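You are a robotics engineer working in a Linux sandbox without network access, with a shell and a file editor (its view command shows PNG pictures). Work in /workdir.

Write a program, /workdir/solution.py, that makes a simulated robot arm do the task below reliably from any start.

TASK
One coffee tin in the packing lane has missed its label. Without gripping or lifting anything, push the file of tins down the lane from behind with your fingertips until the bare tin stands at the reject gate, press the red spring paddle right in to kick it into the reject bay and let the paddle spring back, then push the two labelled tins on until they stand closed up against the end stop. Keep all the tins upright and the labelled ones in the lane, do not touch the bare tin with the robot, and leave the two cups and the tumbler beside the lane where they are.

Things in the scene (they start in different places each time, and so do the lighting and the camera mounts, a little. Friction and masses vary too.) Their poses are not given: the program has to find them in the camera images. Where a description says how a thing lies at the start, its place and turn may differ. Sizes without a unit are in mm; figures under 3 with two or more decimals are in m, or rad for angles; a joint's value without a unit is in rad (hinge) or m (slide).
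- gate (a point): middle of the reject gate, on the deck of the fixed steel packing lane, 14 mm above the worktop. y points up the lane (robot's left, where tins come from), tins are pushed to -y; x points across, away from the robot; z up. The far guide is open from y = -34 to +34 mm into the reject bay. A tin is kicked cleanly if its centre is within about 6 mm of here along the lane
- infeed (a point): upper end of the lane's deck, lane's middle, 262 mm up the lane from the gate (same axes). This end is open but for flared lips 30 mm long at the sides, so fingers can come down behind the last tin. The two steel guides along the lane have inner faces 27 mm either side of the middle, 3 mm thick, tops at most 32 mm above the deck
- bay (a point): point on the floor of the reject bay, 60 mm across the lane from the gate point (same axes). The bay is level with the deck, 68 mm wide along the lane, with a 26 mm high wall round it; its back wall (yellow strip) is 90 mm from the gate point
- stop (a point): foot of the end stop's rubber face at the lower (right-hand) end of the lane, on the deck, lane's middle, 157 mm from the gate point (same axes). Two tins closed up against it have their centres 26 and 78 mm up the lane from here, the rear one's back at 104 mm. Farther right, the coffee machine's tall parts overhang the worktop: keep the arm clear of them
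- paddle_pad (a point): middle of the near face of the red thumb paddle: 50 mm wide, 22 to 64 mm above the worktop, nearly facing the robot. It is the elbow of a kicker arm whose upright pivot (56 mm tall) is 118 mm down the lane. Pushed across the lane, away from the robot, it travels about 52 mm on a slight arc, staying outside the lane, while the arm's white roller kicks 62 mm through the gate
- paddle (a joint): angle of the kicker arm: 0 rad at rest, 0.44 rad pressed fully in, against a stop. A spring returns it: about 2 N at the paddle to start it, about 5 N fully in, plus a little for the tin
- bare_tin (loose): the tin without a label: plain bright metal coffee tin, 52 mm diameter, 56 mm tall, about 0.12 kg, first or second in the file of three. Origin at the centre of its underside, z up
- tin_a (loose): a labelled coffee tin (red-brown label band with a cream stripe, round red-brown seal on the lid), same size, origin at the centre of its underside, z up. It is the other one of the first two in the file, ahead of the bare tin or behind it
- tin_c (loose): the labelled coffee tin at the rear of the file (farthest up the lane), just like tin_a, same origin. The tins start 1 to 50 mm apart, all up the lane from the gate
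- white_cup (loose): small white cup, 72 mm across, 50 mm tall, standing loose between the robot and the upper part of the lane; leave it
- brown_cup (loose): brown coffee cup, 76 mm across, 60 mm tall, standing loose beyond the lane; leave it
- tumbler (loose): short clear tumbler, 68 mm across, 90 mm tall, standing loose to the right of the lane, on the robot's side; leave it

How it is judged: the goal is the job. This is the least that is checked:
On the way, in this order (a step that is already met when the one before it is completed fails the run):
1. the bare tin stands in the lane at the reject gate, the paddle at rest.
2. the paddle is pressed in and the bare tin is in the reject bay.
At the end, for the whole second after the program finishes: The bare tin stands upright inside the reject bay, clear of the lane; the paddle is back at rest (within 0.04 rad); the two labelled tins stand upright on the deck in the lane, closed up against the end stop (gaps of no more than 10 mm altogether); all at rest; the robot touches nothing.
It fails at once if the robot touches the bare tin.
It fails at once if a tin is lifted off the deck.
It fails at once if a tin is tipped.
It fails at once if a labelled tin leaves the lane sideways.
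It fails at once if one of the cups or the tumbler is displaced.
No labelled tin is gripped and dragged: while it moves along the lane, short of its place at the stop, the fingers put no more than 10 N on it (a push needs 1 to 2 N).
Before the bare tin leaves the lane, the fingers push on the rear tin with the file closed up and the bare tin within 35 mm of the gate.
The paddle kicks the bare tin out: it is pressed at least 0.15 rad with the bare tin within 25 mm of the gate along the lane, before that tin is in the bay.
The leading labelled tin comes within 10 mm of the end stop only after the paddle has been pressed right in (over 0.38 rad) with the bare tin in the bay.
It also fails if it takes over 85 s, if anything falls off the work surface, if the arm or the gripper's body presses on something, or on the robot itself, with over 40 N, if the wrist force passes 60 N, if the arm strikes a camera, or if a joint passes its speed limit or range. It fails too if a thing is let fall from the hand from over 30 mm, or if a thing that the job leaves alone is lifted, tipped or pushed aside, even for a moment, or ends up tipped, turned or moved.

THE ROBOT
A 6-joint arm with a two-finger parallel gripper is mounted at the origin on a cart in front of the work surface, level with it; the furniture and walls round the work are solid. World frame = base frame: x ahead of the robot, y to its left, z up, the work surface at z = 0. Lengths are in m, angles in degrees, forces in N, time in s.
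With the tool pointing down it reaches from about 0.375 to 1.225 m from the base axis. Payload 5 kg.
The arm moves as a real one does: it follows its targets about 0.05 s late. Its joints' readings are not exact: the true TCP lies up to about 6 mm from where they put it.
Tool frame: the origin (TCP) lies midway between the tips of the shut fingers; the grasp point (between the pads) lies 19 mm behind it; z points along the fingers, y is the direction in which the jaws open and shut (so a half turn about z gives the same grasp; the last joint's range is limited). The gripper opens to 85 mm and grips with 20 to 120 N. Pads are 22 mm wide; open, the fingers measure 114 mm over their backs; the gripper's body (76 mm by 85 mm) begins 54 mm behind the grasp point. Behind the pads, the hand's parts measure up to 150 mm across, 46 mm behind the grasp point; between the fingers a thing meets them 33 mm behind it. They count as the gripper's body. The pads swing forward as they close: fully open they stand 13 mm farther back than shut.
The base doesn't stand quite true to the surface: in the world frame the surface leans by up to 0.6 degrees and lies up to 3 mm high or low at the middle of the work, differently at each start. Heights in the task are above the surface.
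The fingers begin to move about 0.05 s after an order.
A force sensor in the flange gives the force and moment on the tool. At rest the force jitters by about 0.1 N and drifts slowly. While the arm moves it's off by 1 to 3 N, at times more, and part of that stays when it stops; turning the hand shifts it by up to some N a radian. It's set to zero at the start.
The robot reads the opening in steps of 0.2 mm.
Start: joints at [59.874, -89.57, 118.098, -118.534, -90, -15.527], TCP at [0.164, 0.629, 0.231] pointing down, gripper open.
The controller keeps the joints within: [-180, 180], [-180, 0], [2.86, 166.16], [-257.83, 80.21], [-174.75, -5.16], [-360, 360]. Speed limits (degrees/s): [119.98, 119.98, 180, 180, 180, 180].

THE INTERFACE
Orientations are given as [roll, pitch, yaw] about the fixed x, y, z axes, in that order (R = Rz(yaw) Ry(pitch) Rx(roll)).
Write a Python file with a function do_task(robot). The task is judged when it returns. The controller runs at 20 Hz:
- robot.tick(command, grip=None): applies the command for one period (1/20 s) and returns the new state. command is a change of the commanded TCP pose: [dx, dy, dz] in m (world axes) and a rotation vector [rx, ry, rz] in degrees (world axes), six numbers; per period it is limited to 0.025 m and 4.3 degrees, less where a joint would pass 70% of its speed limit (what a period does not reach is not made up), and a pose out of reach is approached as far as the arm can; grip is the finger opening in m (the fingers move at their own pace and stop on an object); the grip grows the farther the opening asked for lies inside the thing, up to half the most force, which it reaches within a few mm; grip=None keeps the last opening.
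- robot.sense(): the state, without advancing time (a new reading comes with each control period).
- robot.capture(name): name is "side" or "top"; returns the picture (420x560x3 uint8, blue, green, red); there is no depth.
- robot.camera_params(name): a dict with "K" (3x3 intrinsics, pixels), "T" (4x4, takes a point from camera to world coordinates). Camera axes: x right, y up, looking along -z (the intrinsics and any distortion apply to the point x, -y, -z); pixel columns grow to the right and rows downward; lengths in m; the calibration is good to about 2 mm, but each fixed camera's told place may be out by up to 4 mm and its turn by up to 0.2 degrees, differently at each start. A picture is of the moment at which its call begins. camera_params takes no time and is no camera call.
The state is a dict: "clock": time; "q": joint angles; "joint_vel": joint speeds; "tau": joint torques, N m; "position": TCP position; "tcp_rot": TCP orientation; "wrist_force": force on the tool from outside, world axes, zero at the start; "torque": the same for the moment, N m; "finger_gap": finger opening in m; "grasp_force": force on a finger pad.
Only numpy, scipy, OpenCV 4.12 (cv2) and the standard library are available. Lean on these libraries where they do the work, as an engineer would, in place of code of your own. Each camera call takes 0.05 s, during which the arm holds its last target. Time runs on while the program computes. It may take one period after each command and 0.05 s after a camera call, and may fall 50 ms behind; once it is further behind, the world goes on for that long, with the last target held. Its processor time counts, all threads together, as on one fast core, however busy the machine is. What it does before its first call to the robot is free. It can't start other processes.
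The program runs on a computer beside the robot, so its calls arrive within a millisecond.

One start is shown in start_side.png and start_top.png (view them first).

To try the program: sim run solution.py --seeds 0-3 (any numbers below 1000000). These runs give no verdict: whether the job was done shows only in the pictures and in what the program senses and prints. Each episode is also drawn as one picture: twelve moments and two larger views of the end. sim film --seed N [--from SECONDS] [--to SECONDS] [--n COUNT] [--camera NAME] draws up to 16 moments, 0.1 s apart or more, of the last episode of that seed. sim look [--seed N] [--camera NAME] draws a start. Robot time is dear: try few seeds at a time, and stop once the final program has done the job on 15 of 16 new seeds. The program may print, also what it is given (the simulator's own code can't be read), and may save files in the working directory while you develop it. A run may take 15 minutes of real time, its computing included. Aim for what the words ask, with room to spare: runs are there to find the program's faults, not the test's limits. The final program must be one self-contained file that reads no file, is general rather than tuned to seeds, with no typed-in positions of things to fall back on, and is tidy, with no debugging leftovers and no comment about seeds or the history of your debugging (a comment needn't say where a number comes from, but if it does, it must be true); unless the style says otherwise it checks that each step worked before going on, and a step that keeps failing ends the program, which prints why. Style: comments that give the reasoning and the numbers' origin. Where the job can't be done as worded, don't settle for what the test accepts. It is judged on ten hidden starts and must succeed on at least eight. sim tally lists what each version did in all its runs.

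View /workdir/start_side.png

View /workdir/start_top.png

```bash
cd /workdir; ls -la; sim --help; nproc; python3 -c "import cv2,scipy,numpy;print(cv2.__version__,scipy.__version__,numpy.__version__)"
```

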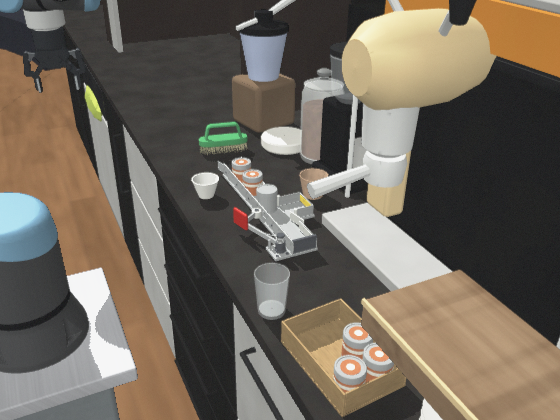

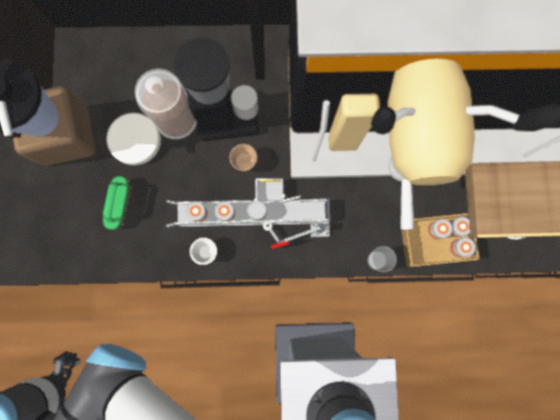

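```text
total 688
drwxr-xr-x  3 agent agent   4096 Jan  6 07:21 .
drwxr-xr-x 23 root  root    4096 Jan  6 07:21 ..
drwxr-xr-x  2 agent agent   4096 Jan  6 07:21 pics
-rw-r--r--  1 agent agent 346958 Jan  1  1970 start_side.png
-rw-r--r--  1 agent agent 343429 Jan  1  1970 start_top.png
usage: sim [-h] {run,look,film,tally} ...

positional arguments:
  {run,look,film,tally}

options:
  -h, --help            show this help message and exit
4
4.12.0 1.16.1 2.3.5
```

```bash
cd /workdir; sim run --help; sim look --help; sim film --help; mkdir -p d; cat > probe.py <<'E'
import numpy as np, cv2, pickle, time
def do_task(robot):
    s=robot.sense(); print(s)
    out={}
    for n in ('side','top'):
        p=robot.camera_params(n); print(n,p)
        out[n]=(p,[robot.capture(n) for _ in range(4)])
    pickle.dump(out,open('d/p_%d.pkl'%int(time.time()*1000),'wb'))
E
sim run probe.py --seeds 0-7; ls d pics
```

```text
usage: sim run [-h] [--seeds SEEDS] [--film] program

positional arguments:
  program

options:
  -h, --help     show this help message and exit
  --seeds SEEDS
  --film
usage: sim look [-h] [--seed SEED] [--camera CAMERA]

options:
  -h, --help       show this help message and exit
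  --seed SEED
  --camera CAMERA
usage: sim film [-h] [--seed SEED] [--from START] [--to STOP] [--n N]
                [--camera CAMERA]

options:
  -h, --help       show this help message and exit
  --seed SEED
  --from START
  --to STOP
  --n N
  --camera CAMERA
seed 0: ran (1.7 s)
  peaks (forces smoothed over 0.04 s; joint_speed as a share of its limit): {'wrist_N': 0.03, 'joint_speed': 0.0}
  printed:
    {'clock': 0.0, 'q': array([  59.87267136,  -89.57127203,  118.10077739, -118.53296213,
            -90.00026687,  -15.53085536]), 'joint_vel': array([ 0.02694521, -0.01112797, -0.05791097, -0.03445448, -0.03682103,
           -0.00975283]), 'tau': array([ 2.71009998e-02, -4.26374196e+01, -4.14941060e+01, -4.12675915e+00,
           -1.85479301e-02,  2.02365179e-03]), 'position': array([0.16384526, 0.62900124, 0.23132405]), 'tcp_rot': array([ 1.79998817e+02, -3.25909069e-03,  7.54035267e+01]), 'wrist_force': array([0., 0., 0.]), 'torque': array([-6.31761013e-05, -8.88907928e-04,  5.37709650e-04]), 'grasp_force': 0.0, 'finger_gap': 0.08549}
    side {'K': array([[564.62483116,   0.        , 273.42548822],
           [  0.        , 564.62483116, 201.33685531],
           [  0.        ,   0.        ,   1.        ]]), 'T': array([[ 0.89353028,  0.23675608, -0.38151041,  0.05393231],
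           [-0.44845912,  0.42877532, -0.7842424 , -0.89178171],
           [-0.02209191,  0.87183616,  0.48929915,  0.70346173],
           [ 0.        ,  0.        ,  0.        ,  1.        ]])}
    top {'K': array([[480.73736538,   0.        , 285.67520875],
           [  0.        , 480.73736538, 210.4006547 ],
           [  0.        ,   0.        ,   1.        ]]), 'T': array([[ 0.00407218,  0.99260713, -0.12130335,  0.41046558],
           [-0.99998573,  0.00362257, -0.00392685,  0.15781213],
           [-0.00345839,  0.1213176 ,  0.99260772,  1.36506042],
           [ 0.        ,  0.        ,  0.        ,  1.        ]])}
seed 1: ran (1.7 s)
  peaks (forces smoothed over 0.04 s; joint_speed as a share of its limit): {'wrist_N': 0.03, 'joint_speed': 0.0}
  printed:
    {'clock': 0.0, 'q': array([  59.8743967 ,  -89.56969816,  118.09837341, -118.53468514,
            -89.99977742,  -15.52630124]), 'joint_vel': array([-0.04025267,  0.03164043, -0.06294073,  0.00498341,  0.004705  ,
            0.03471575]), 'tau': array([-4.52194145e-01, -4.19414053e+01, -4.16979218e+01, -4.14491000e+00,
           -2.07521127e-02,  4.82215179e-03]), 'position': array([0.1638411 , 0.62903657, 0.23133654]), 'tcp_rot': array([ 1.79998606e+02, -5.85015093e-03,  7.54006980e+01]), 'wrist_force': array([0., 0., 0.]), 'torque': array([0.01030295, 0.00686824, 0.00388226]), 'grasp_force': 0.0, 'finger_gap': 0.08549}
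    side {'K': array([[564.62483116,   0.        , 273.42548822],
           [  0.        , 564.62483116, 201.33685531],
           [  0.        ,   0.        ,   1.        ]]), 'T': array([[ 0.90002535,  0.24131351, -0.36293547,  0.07739995],
           [-0.43554263,  0.46735787, -0.76933688, -0.88224974],
           [-0.01603063,  0.85049657,  0.52573625,  0.73388892],
           [ 0.        ,  0.        ,  0.        ,  1.        ]])}
    top {'K': array([[480.73736538,   0.        , 285.67520875],
           [  0.        , 480.73736538, 210.4006547 ],
           [  0.        ,   0.        ,   1.        ]]), 'T': array([[-0.01925145,  0.99588316, -0.08857833,  0.42373944],
           [-0.99979162, -0.01857365,  0.00846991,  0.15470897],
           [ 0.00678982,  0.08872293,  0.9960332 ,  1.36042805],
           [ 0.        ,  0.        ,  0.        ,  1.        ]])}
seed 2: ran (1.7 s)
  peaks (forces smoothed over 0.04 s; joint_speed as a share of its limit): {'wrist_N': 0.02, 'joint_speed': 0.0}
  printed:
    {'clock': 0.0, 'q': array([  59.87671121,  -89.5696384 ,  118.09948294, -118.53312233,
            -90.00165707,  -15.52491469]), 'joint_vel': array([-0.03355849, -0.01547801,  0.03020068,  0.01203295,  0.04094352,
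           -0.03777509]), 'tau': array([ 1.42440763e-01, -4.28095160e+01, -4.14462642e+01, -4.12260145e+00,
           -1.58579010e-02, -3.65906955e-03]), 'position': array([0.1638145 , 0.6290222 , 0.23132058]), 'tcp_rot': array([ 1.79997526e+02, -2.71467673e-03,  7.54016259e+01]), 'wrist_force': array([0., 0., 0.]), 'torque': array([-0.00015816,  0.00149679,  0.00112872]), 'grasp_force': 0.0, 'finger_gap': 0.08549}
    side {'K': array([[564.62483116,   0.        , 273.42548822],
           [  0.        , 564.62483116, 201.33685531],
           [  0.        ,   0.        ,   1.        ]]), 'T': array([[ 0.90079552,  0.22414095, -0.37192507,  0.07459663],
           [-0.43385542,  0.42834024, -0.79265006, -0.89392888],
           [-0.01835486,  0.87537733,  0.48309173,  0.71549994],
           [ 0.        ,  0.        ,  0.        ,  1.        ]])}
    top {'K': array([[480.73736538,   0.        , 285.67520875],
           [  0.        , 480.73736538, 210.4006547 ],
           [  0.        ,   0.        ,   1.        ]]), 'T': array([[-0.02894535,  0.99250698, -0.11870999,  0.39455967],
           [-0.99950005, -0.03024952, -0.00919873,  0.13778275],
           [-0.01272072,  0.11838438,  0.99288636,  1.38510054],
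           [ 0.        ,  0.        ,  0.        ,  1.        ]])}
seed 3: ran (1.7 s)
  peaks (forces smoothed over 0.04 s; joint_speed as a share of its limit): {'wrist_N': 0.04, 'joint_speed': 0.0}
  printed:
    {'clock': 0.0, 'q': array([  59.87504857,  -89.56994464,  118.09776262, -118.53333289,
            -89.99746361,  -15.52720173]), 'joint_vel': array([-0.03981602,  0.02106183, -0.00312481,  0.0498964 , -0.03067277,
           -0.01836031]), 'tau': array([ 5.40895762e-01, -4.28561807e+01, -4.14346107e+01, -4.11533340e+00,
            5.08965439e-03, -7.23796438e-04]), 'position': array([0.16382328, 0.6290434 , 0.23134303]), 'tcp_rot': array([-1.79999032e+02, -5.99260775e-03,  7.54022504e+01]), 'wrist_force': array([0., 0., 0.]), 'torque': array([-0.00811094,  0.0012704 ,  0.00618317]), 'grasp_force': 0.0, 'finger_gap': 0.08549}
    side {'K': array([[564.62483116,   0.        , 273.42548822],
           [  0.        , 564.62483116, 201.33685531],
           [  0.        ,   0.        ,   1.        ]]), 'T': array([[ 0.90427269,  0.18484816, -0.38486628,  0.0463743 ],
           [-0.42564763,  0.46079955, -0.77877331, -0.8943433 ],
           [ 0.0333914 ,  0.86804086,  0.49536863,  0.7100846 ],
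           [ 0.        ,  0.        ,  0.        ,  1.        ]])}
    top {'K': array([[480.73736538,   0.        , 285.67520875],
           [  0.        , 480.73736538, 210.4006547 ],
           [  0.        ,   0.        ,   1.        ]]), 'T': array([[-0.01246924,  0.99337405, -0.11424761,  0.39878727],
           [-0.99989002, -0.01330469, -0.006553  ,  0.14287413],
           [-0.00802961,  0.11415334,  0.99343069,  1.37745412],
           [ 0.        ,  0.        ,  0.        ,  1.        ]])}
seed 4: ran (1.7 s)
  peaks (forces smoothed over 0.04 s; joint_speed as a share of its limit): {'wrist_N': 0.02, 'joint_speed': 0.0}
  printed:
    {'clock': 0.0, 'q': array([  59.87479177,  -89.56962226,  118.09899788, -118.53194491,
            -89.9994195 ,  -15.52732599]), 'joint_vel': array([ 0.02568821,  0.00214295, -0.02424916, -0.00688514, -0.02343421,
            0.01020825]), 'tau': array([-3.35779343e-01, -4.19637148e+01, -4.16986669e+01, -4.14336179e+00,
           -2.52334531e-02, -2.80987535e-03]), 'position': array([0.16382519, 0.62902137, 0.2313232 ]), 'tcp_rot': array([ 1.79999872e+02, -2.63092727e-03,  7.54021178e+01]), 'wrist_force': array([0., 0., 0.]), 'torque': array([ 0.00143882, -0.00269107,  0.01259288]), 'grasp_force': 0.0, 'finger_gap': 0.08549}
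    side {'K': array([[564.62483116,   0.        , 273.42548822],
           [  0.        , 564.62483116, 201.33685531],
           [  0.        ,   0.        ,   1.        ]]), 'T': array([[ 0.8987043 ,  0.21045351, -0.38475955,  0.06476592],
           [-0.43829992,  0.46094439, -0.77163687, -0.87939587],
           [ 0.01495907,  0.86211344,  0.50649446,  0.73765676],
           [ 0.        ,  0.        ,  0.        ,  1.        ]])}
    top {'K': array([[480.73736538,   0.        , 285.67520875],
           [  0.        , 480.73736538, 210.4006547 ],
           [  0.        ,   0.        ,   1.        ]]), 'T': array([[-0.0314269 ,  0.99257114, -0.11753672,  0.42223905],
           [-0.99948091, -0.03037399,  0.0107391 ,  0.15485796],
           [ 0.00708926,  0.11781321,  0.99301047,  1.36066552],
           [ 0.        ,  0.        ,  0.        ,  1.        ]])}
seed 5: ran (1.7 s)
  peaks (forces smoothed over 0.04 s; joint_speed as a share of its limit): {'wrist_N': 0.04, 'joint_speed': 0.0}
  printed:
    {'clock': 0.0, 'q': array([  59.87517208,  -89.57144908,  118.09854305, -118.53595375,
            -89.99909838,  -15.52949034]), 'joint_vel': array([ 0.00373422,  0.04360321, -0.00837306, -0.07586517,  0.0442775 ,
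            0.00617607]), 'tau': array([ 5.19880976e-02, -4.28577258e+01, -4.14412317e+01, -4.11684345e+00,
           -2.70579982e-02,  2.42046475e-03]), 'position': array([0.16383122, 0.6290433 , 0.2313565 ]), 'tcp_rot': array([ 1.79998497e+02, -8.77773741e-03,  7.54046626e+01]), 'wrist_force': array([0., 0., 0.]), 'torque': array([-0.01211927, -0.00426248, -0.00103394]), 'grasp_force': 0.0, 'finger_gap': 0.08549}
    side {'K': array([[564.62483116,   0.        , 273.42548822],
           [  0.        , 564.62483116, 201.33685531],
           [  0.        ,   0.        ,   1.        ]]), 'T': array([[ 0.90977038,  0.21996495, -0.35204159,  0.08352361],
           [-0.41452171,  0.4361905 , -0.79869243, -0.89874218],
           [-0.02212714,  0.87255559,  0.48801345,  0.70444884],
           [ 0.        ,  0.        ,  0.        ,  1.        ]])}
    top {'K': array([[480.73736538,   0.        , 285.67520875],
           [  0.        , 480.73736538, 210.4006547 ],
           [  0.        ,   0.        ,   1.        ]]), 'T': array([[-0.01843035,  0.99153496, -0.12852529,  0.38830882],
           [-0.9998054 , -0.01918148, -0.00460881,  0.14109982],
           [-0.00703511,  0.12841534,  0.99169552,  1.38543935],
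           [ 0.        ,  0.        ,  0.        ,  1.        ]])}
seed 6: ran (1.7 s)
  peaks (forces smoothed over 0.04 s; joint_speed as a share of its limit): {'wrist_N': 0.03, 'joint_speed': 0.0}
  printed:
    {'clock': 0.0, 'q': array([  59.87251856,  -89.57173099,  118.09847976, -118.53406306,
            -90.00222766,  -15.52522149]), 'joint_vel': array([-0.0436711 ,  0.04447228,  0.0157604 , -0.02031627, -0.0169586 ,
            0.01391785]), 'tau': array([-3.76019422e-01, -4.21444795e+01, -4.16443885e+01, -4.13366294e+00,
           -2.13978932e-02,  2.49541021e-03]), 'position': array([0.16386944, 0.62901981, 0.23135631]), 'tcp_rot': array([ 1.79995896e+02, -6.45114806e-03,  7.53977401e+01]), 'wrist_force': array([0., 0., 0.]), 'torque': array([ 0.00149899, -0.00811041,  0.00559242]), 'grasp_force': 0.0, 'finger_gap': 0.08549}
    side {'K': array([[564.62483116,   0.        , 273.42548822],
           [  0.        , 564.62483116, 201.33685531],
           [  0.        ,   0.        ,   1.        ]]), 'T': array([[ 0.90434781,  0.21632842, -0.36790902,  0.06269755],
           [-0.42678728,  0.45278705, -0.78283875, -0.89606044],
           [-0.00276583,  0.8649774 ,  0.50180319,  0.73327335],
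           [ 0.        ,  0.        ,  0.        ,  1.        ]])}
    top {'K': array([[480.73736538,   0.        , 285.67520875],
           [  0.        , 480.73736538, 210.4006547 ],
           [  0.        ,   0.        ,   1.        ]]), 'T': array([[ 0.02297196,  0.99400228, -0.1069194 ,  0.40660537],
           [-0.99972391,  0.02231156, -0.00736888,  0.13137197],
           [-0.00493914,  0.10705916,  0.99424038,  1.38926094],
           [ 0.        ,  0.        ,  0.        ,  1.        ]])}
seed 7: ran (1.7 s)
  peaks (forces smoothed over 0.04 s; joint_speed as a share of its limit): {'wrist_N': 0.05, 'joint_speed': 0.0}
  printed:
    {'clock': 0.0, 'q': array([  59.87314314,  -89.56956335,  118.0981211 , -118.53661276,
            -89.99940805,  -15.52890875]), 'joint_vel': array([-0.01221098,  0.00085005,  0.01693893, -0.00094571,  0.04255192,
           -0.03257556]), 'tau': array([ 3.07071048e-01, -4.29915222e+01, -4.13962802e+01, -4.10559754e+00,
           -1.59021087e-02, -7.57943492e-03]), 'position': array([0.16385944, 0.62904461, 0.23134184]), 'tcp_rot': array([ 1.79998414e+02, -7.91945274e-03,  7.54020520e+01]), 'wrist_force': array([0., 0., 0.]), 'torque': array([ 0.0095575 , -0.00333134, -0.00882448]), 'grasp_force': 0.0, 'finger_gap': 0.08549}
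    side {'K': array([[564.62483116,   0.        , 273.42548822],
           [  0.        , 564.62483116, 201.33685531],
           [  0.        ,   0.        ,   1.        ]]), 'T': array([[ 0.9078923 ,  0.18198809, -0.37763992,  0.05284103],
           [-0.41872736,  0.43661776, -0.79626147, -0.91362489],
           [ 0.01997419,  0.88104783,  0.47260529,  0.68995415],
           [ 0.        ,  0.        ,  0.        ,  1.        ]])}
    top {'K': array([[480.73736538,   0.        , 285.67520875],
           [  0.        , 480.73736538, 210.4006547 ],
           [  0.        ,   0.        ,   1.        ]]), 'T': array([[-0.01669557,  0.99414771, -0.10673141,  0.40794754],
           [-0.99970645, -0.01472313,  0.01924176,  0.15293516],
           [ 0.01755773,  0.10702134,  0.99410168,  1.35638036],
           [ 0.        ,  0.        ,  0.        ,  1.        ]])}
8 run
d:
p_1799220141733.pkl
p_1799220141837.pkl
p_1799220142103.pkl
p_1799220142122.pkl
p_1799220155307.pkl
p_1799220155372.pkl
p_1799220155470.pkl
p_1799220156571.pkl

pics:
```

```bash
cd /workdir; cat > v.py <<'E'
import pickle,glob,cv2,numpy as np
fs=sorted(glob.glob('d/p_*.pkl'))
T=[];S=[]
for f in fs:
    d=pickle.load(open(f,'rb'))
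    t=np.mean(d['top'][1],0).astype(np.uint8); s=np.mean(d['side'][1],0).astype(np.uint8)
    print(np.std(np.array(d['top'][1],float),0).mean(),np.std(np.array(d['side'][1],float),0).mean())
    T.append(cv2.resize(t[130:300,120:420],None,fx=3,fy=3,interpolation=cv2.INTER_CUBIC))
    S.append(cv2.resize(s[120:330,160:380],None,fx=2.2,fy=2.2,interpolation=cv2.INTER_CUBIC))
cv2.imwrite('t.png',np.vstack([np.hstack(T[i:i+2]) for i in range(0,8,2)]))
cv2.imwrite('s.png',np.vstack([np.hstack(S[i:i+4]) for i in range(0,8,4)]))
d=pickle.load(open(fs[0],'rb'))
cv2.imwrite('s0.png',cv2.resize(d['side'][1][0][140:280,190:350],None,fx=8,fy=8,interpolation=cv2.INTER_CUBIC))
E
python3 v.py; sim look --seed 0; ls pics
```

View /workdir/t.png

View /workdir/s.png

View /workdir/s0.png

```text
1.3915473467702466 1.0529471677114834
1.4313229131524854 1.0897468181887306
1.4561807032632734 1.0410160176977583
1.4105668989897708 1.0835994638824518
1.4883913747928696 1.086169391414746
1.466842478565845 1.1576415121886159
1.5069534474424555 1.2179199463299133
1.4411145104719656 1.1550804523643667
picture: /workdir/pics/look_1.png
look_1.png
```

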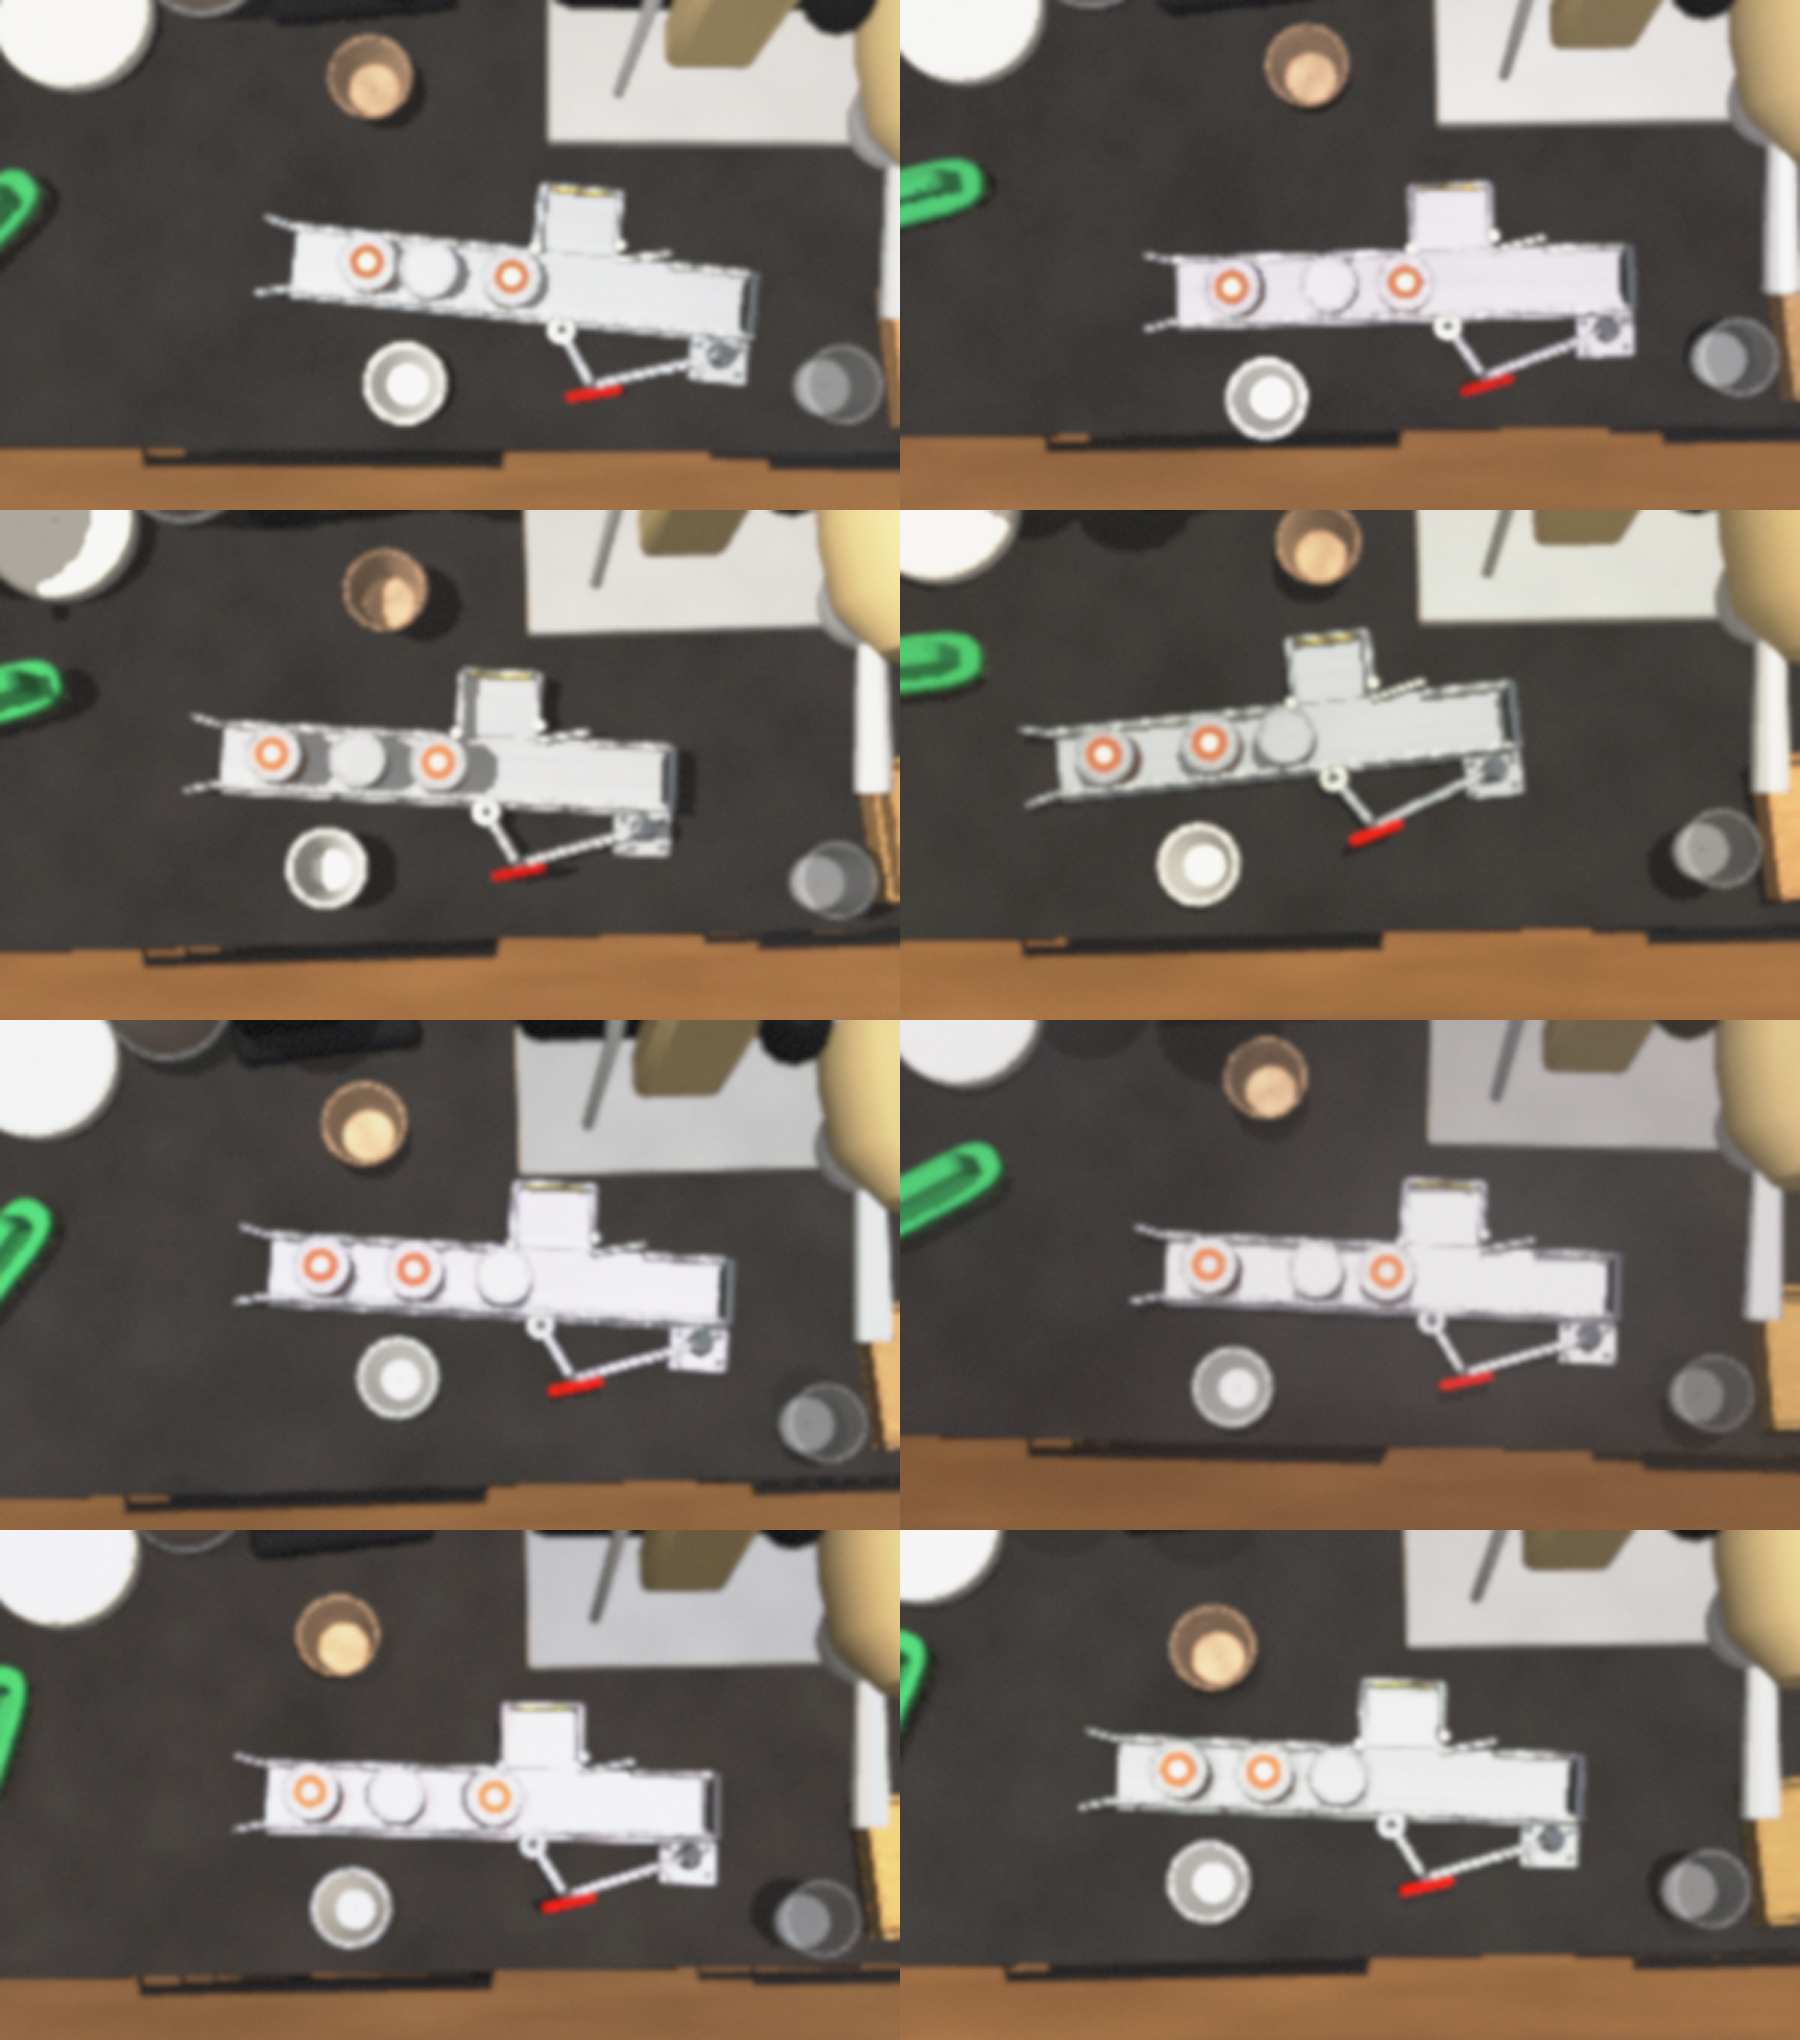

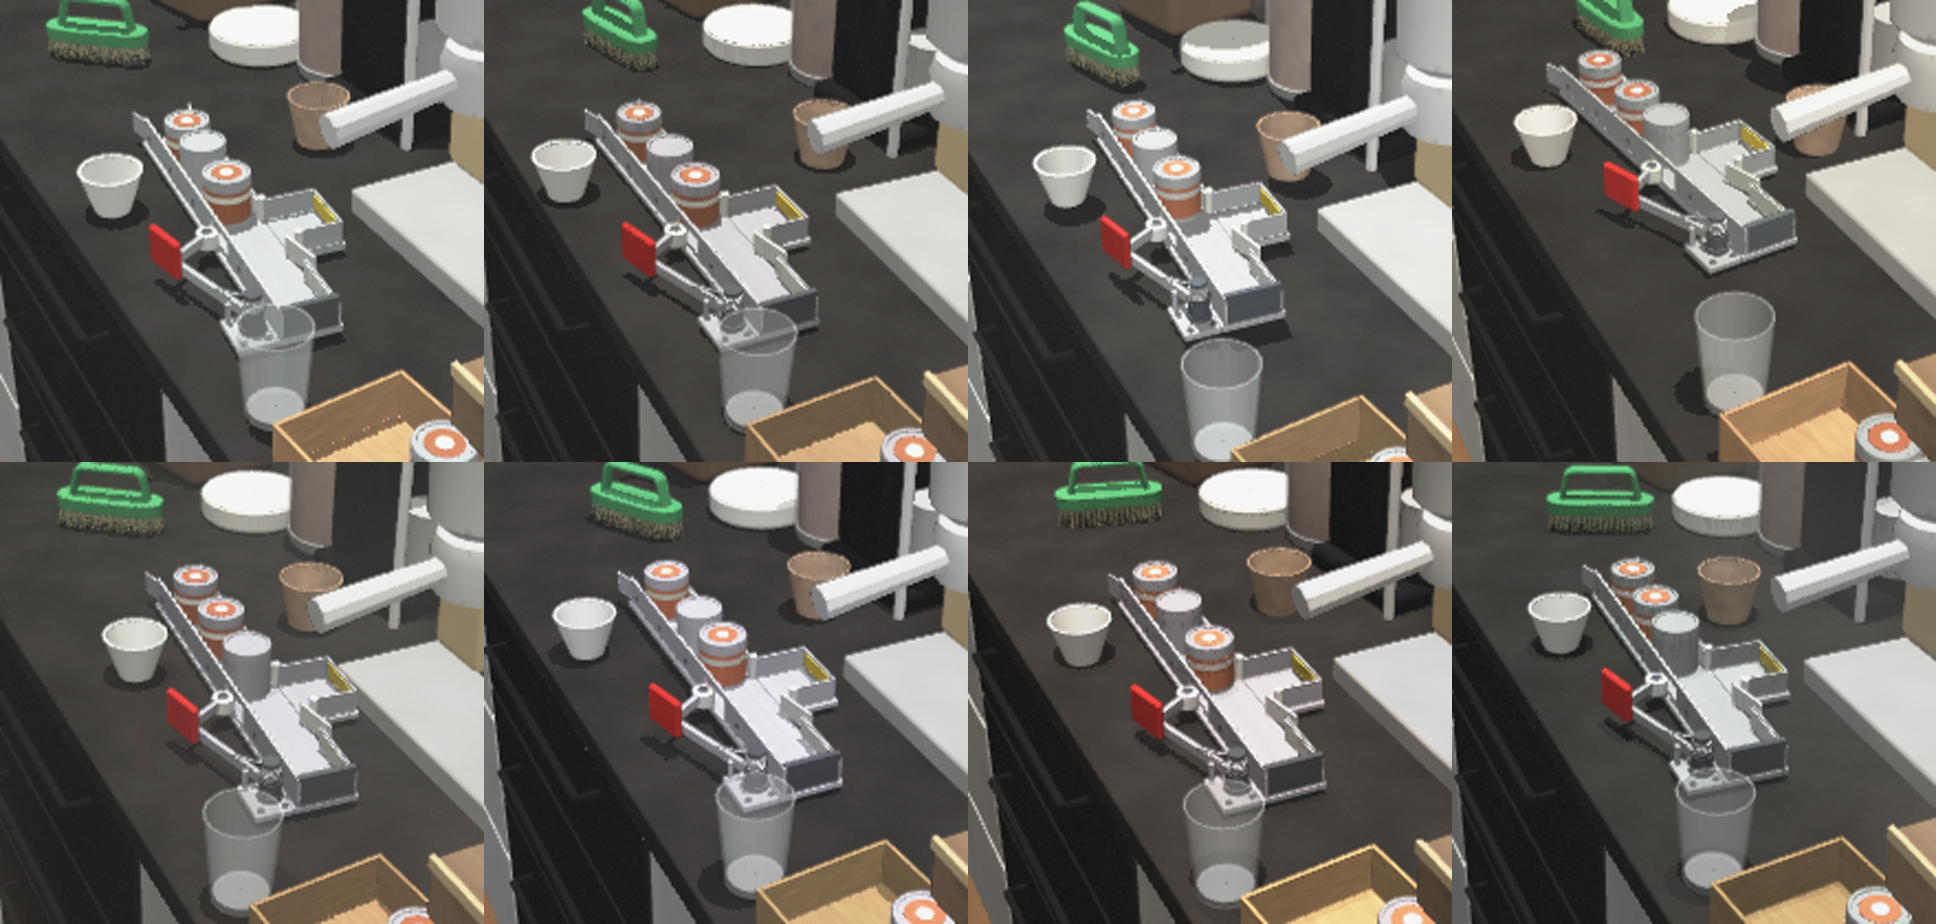

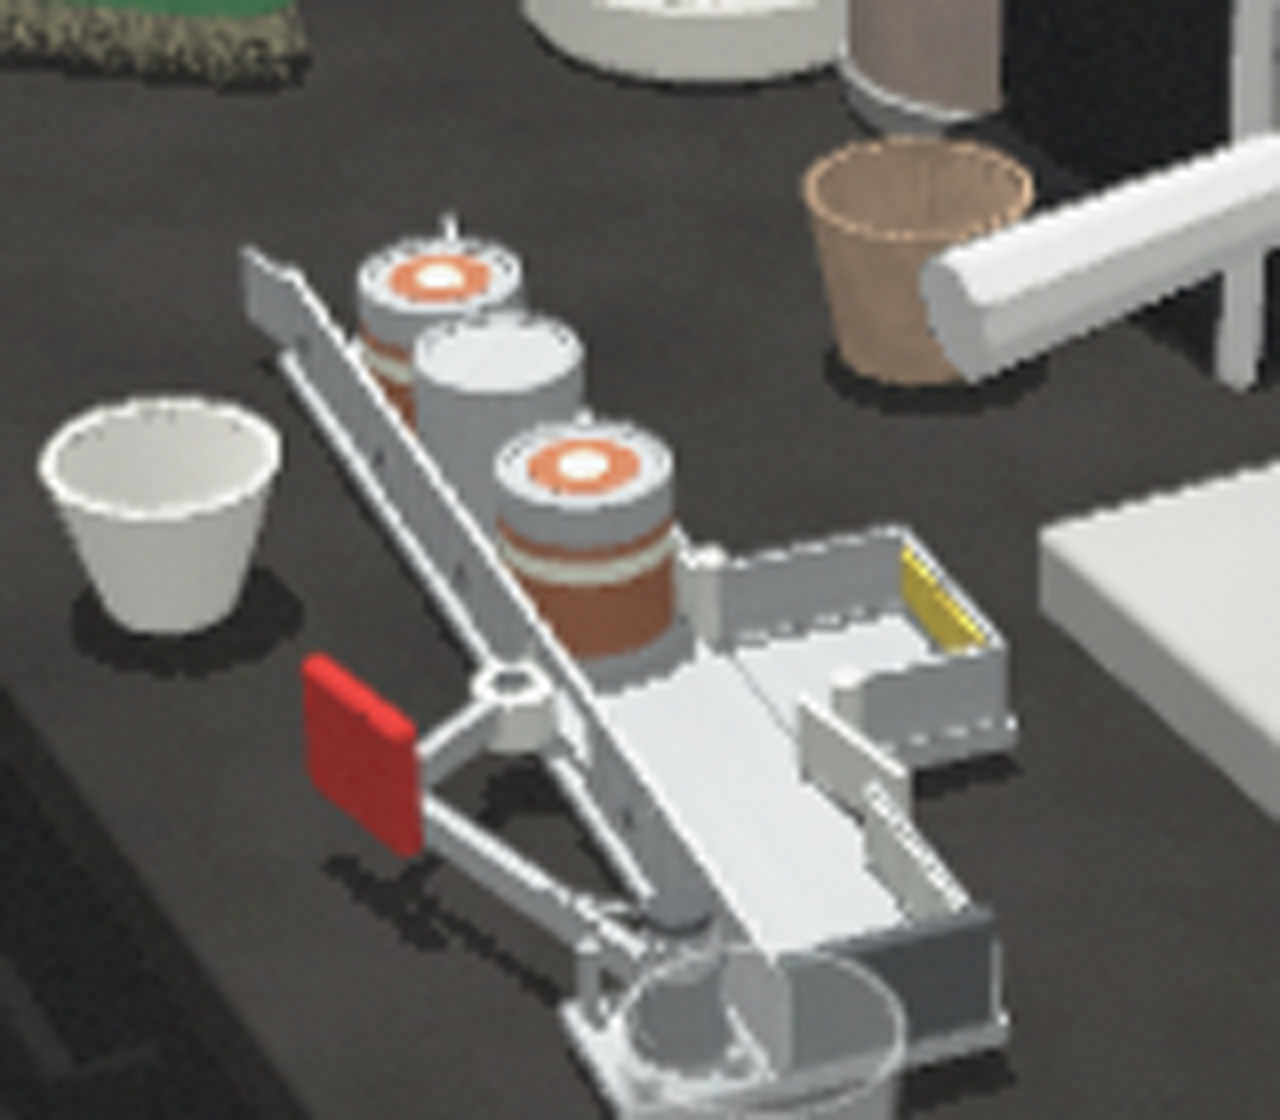

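View /workdir/pics/look_1.png

```bash
cd /workdir; sim look --seed 0 --camera foo; sim tally
```

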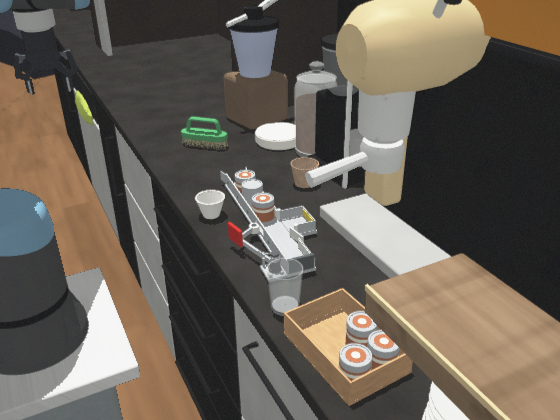

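```text
version 1, probe.py: 8 runs, on seeds 0-7; peak wrist force 0 N, highest fall 0 mm, largest shift of a thing to be left alone 0 mm
The program as it stands hasn't run.
refused: cameras: side, top
```

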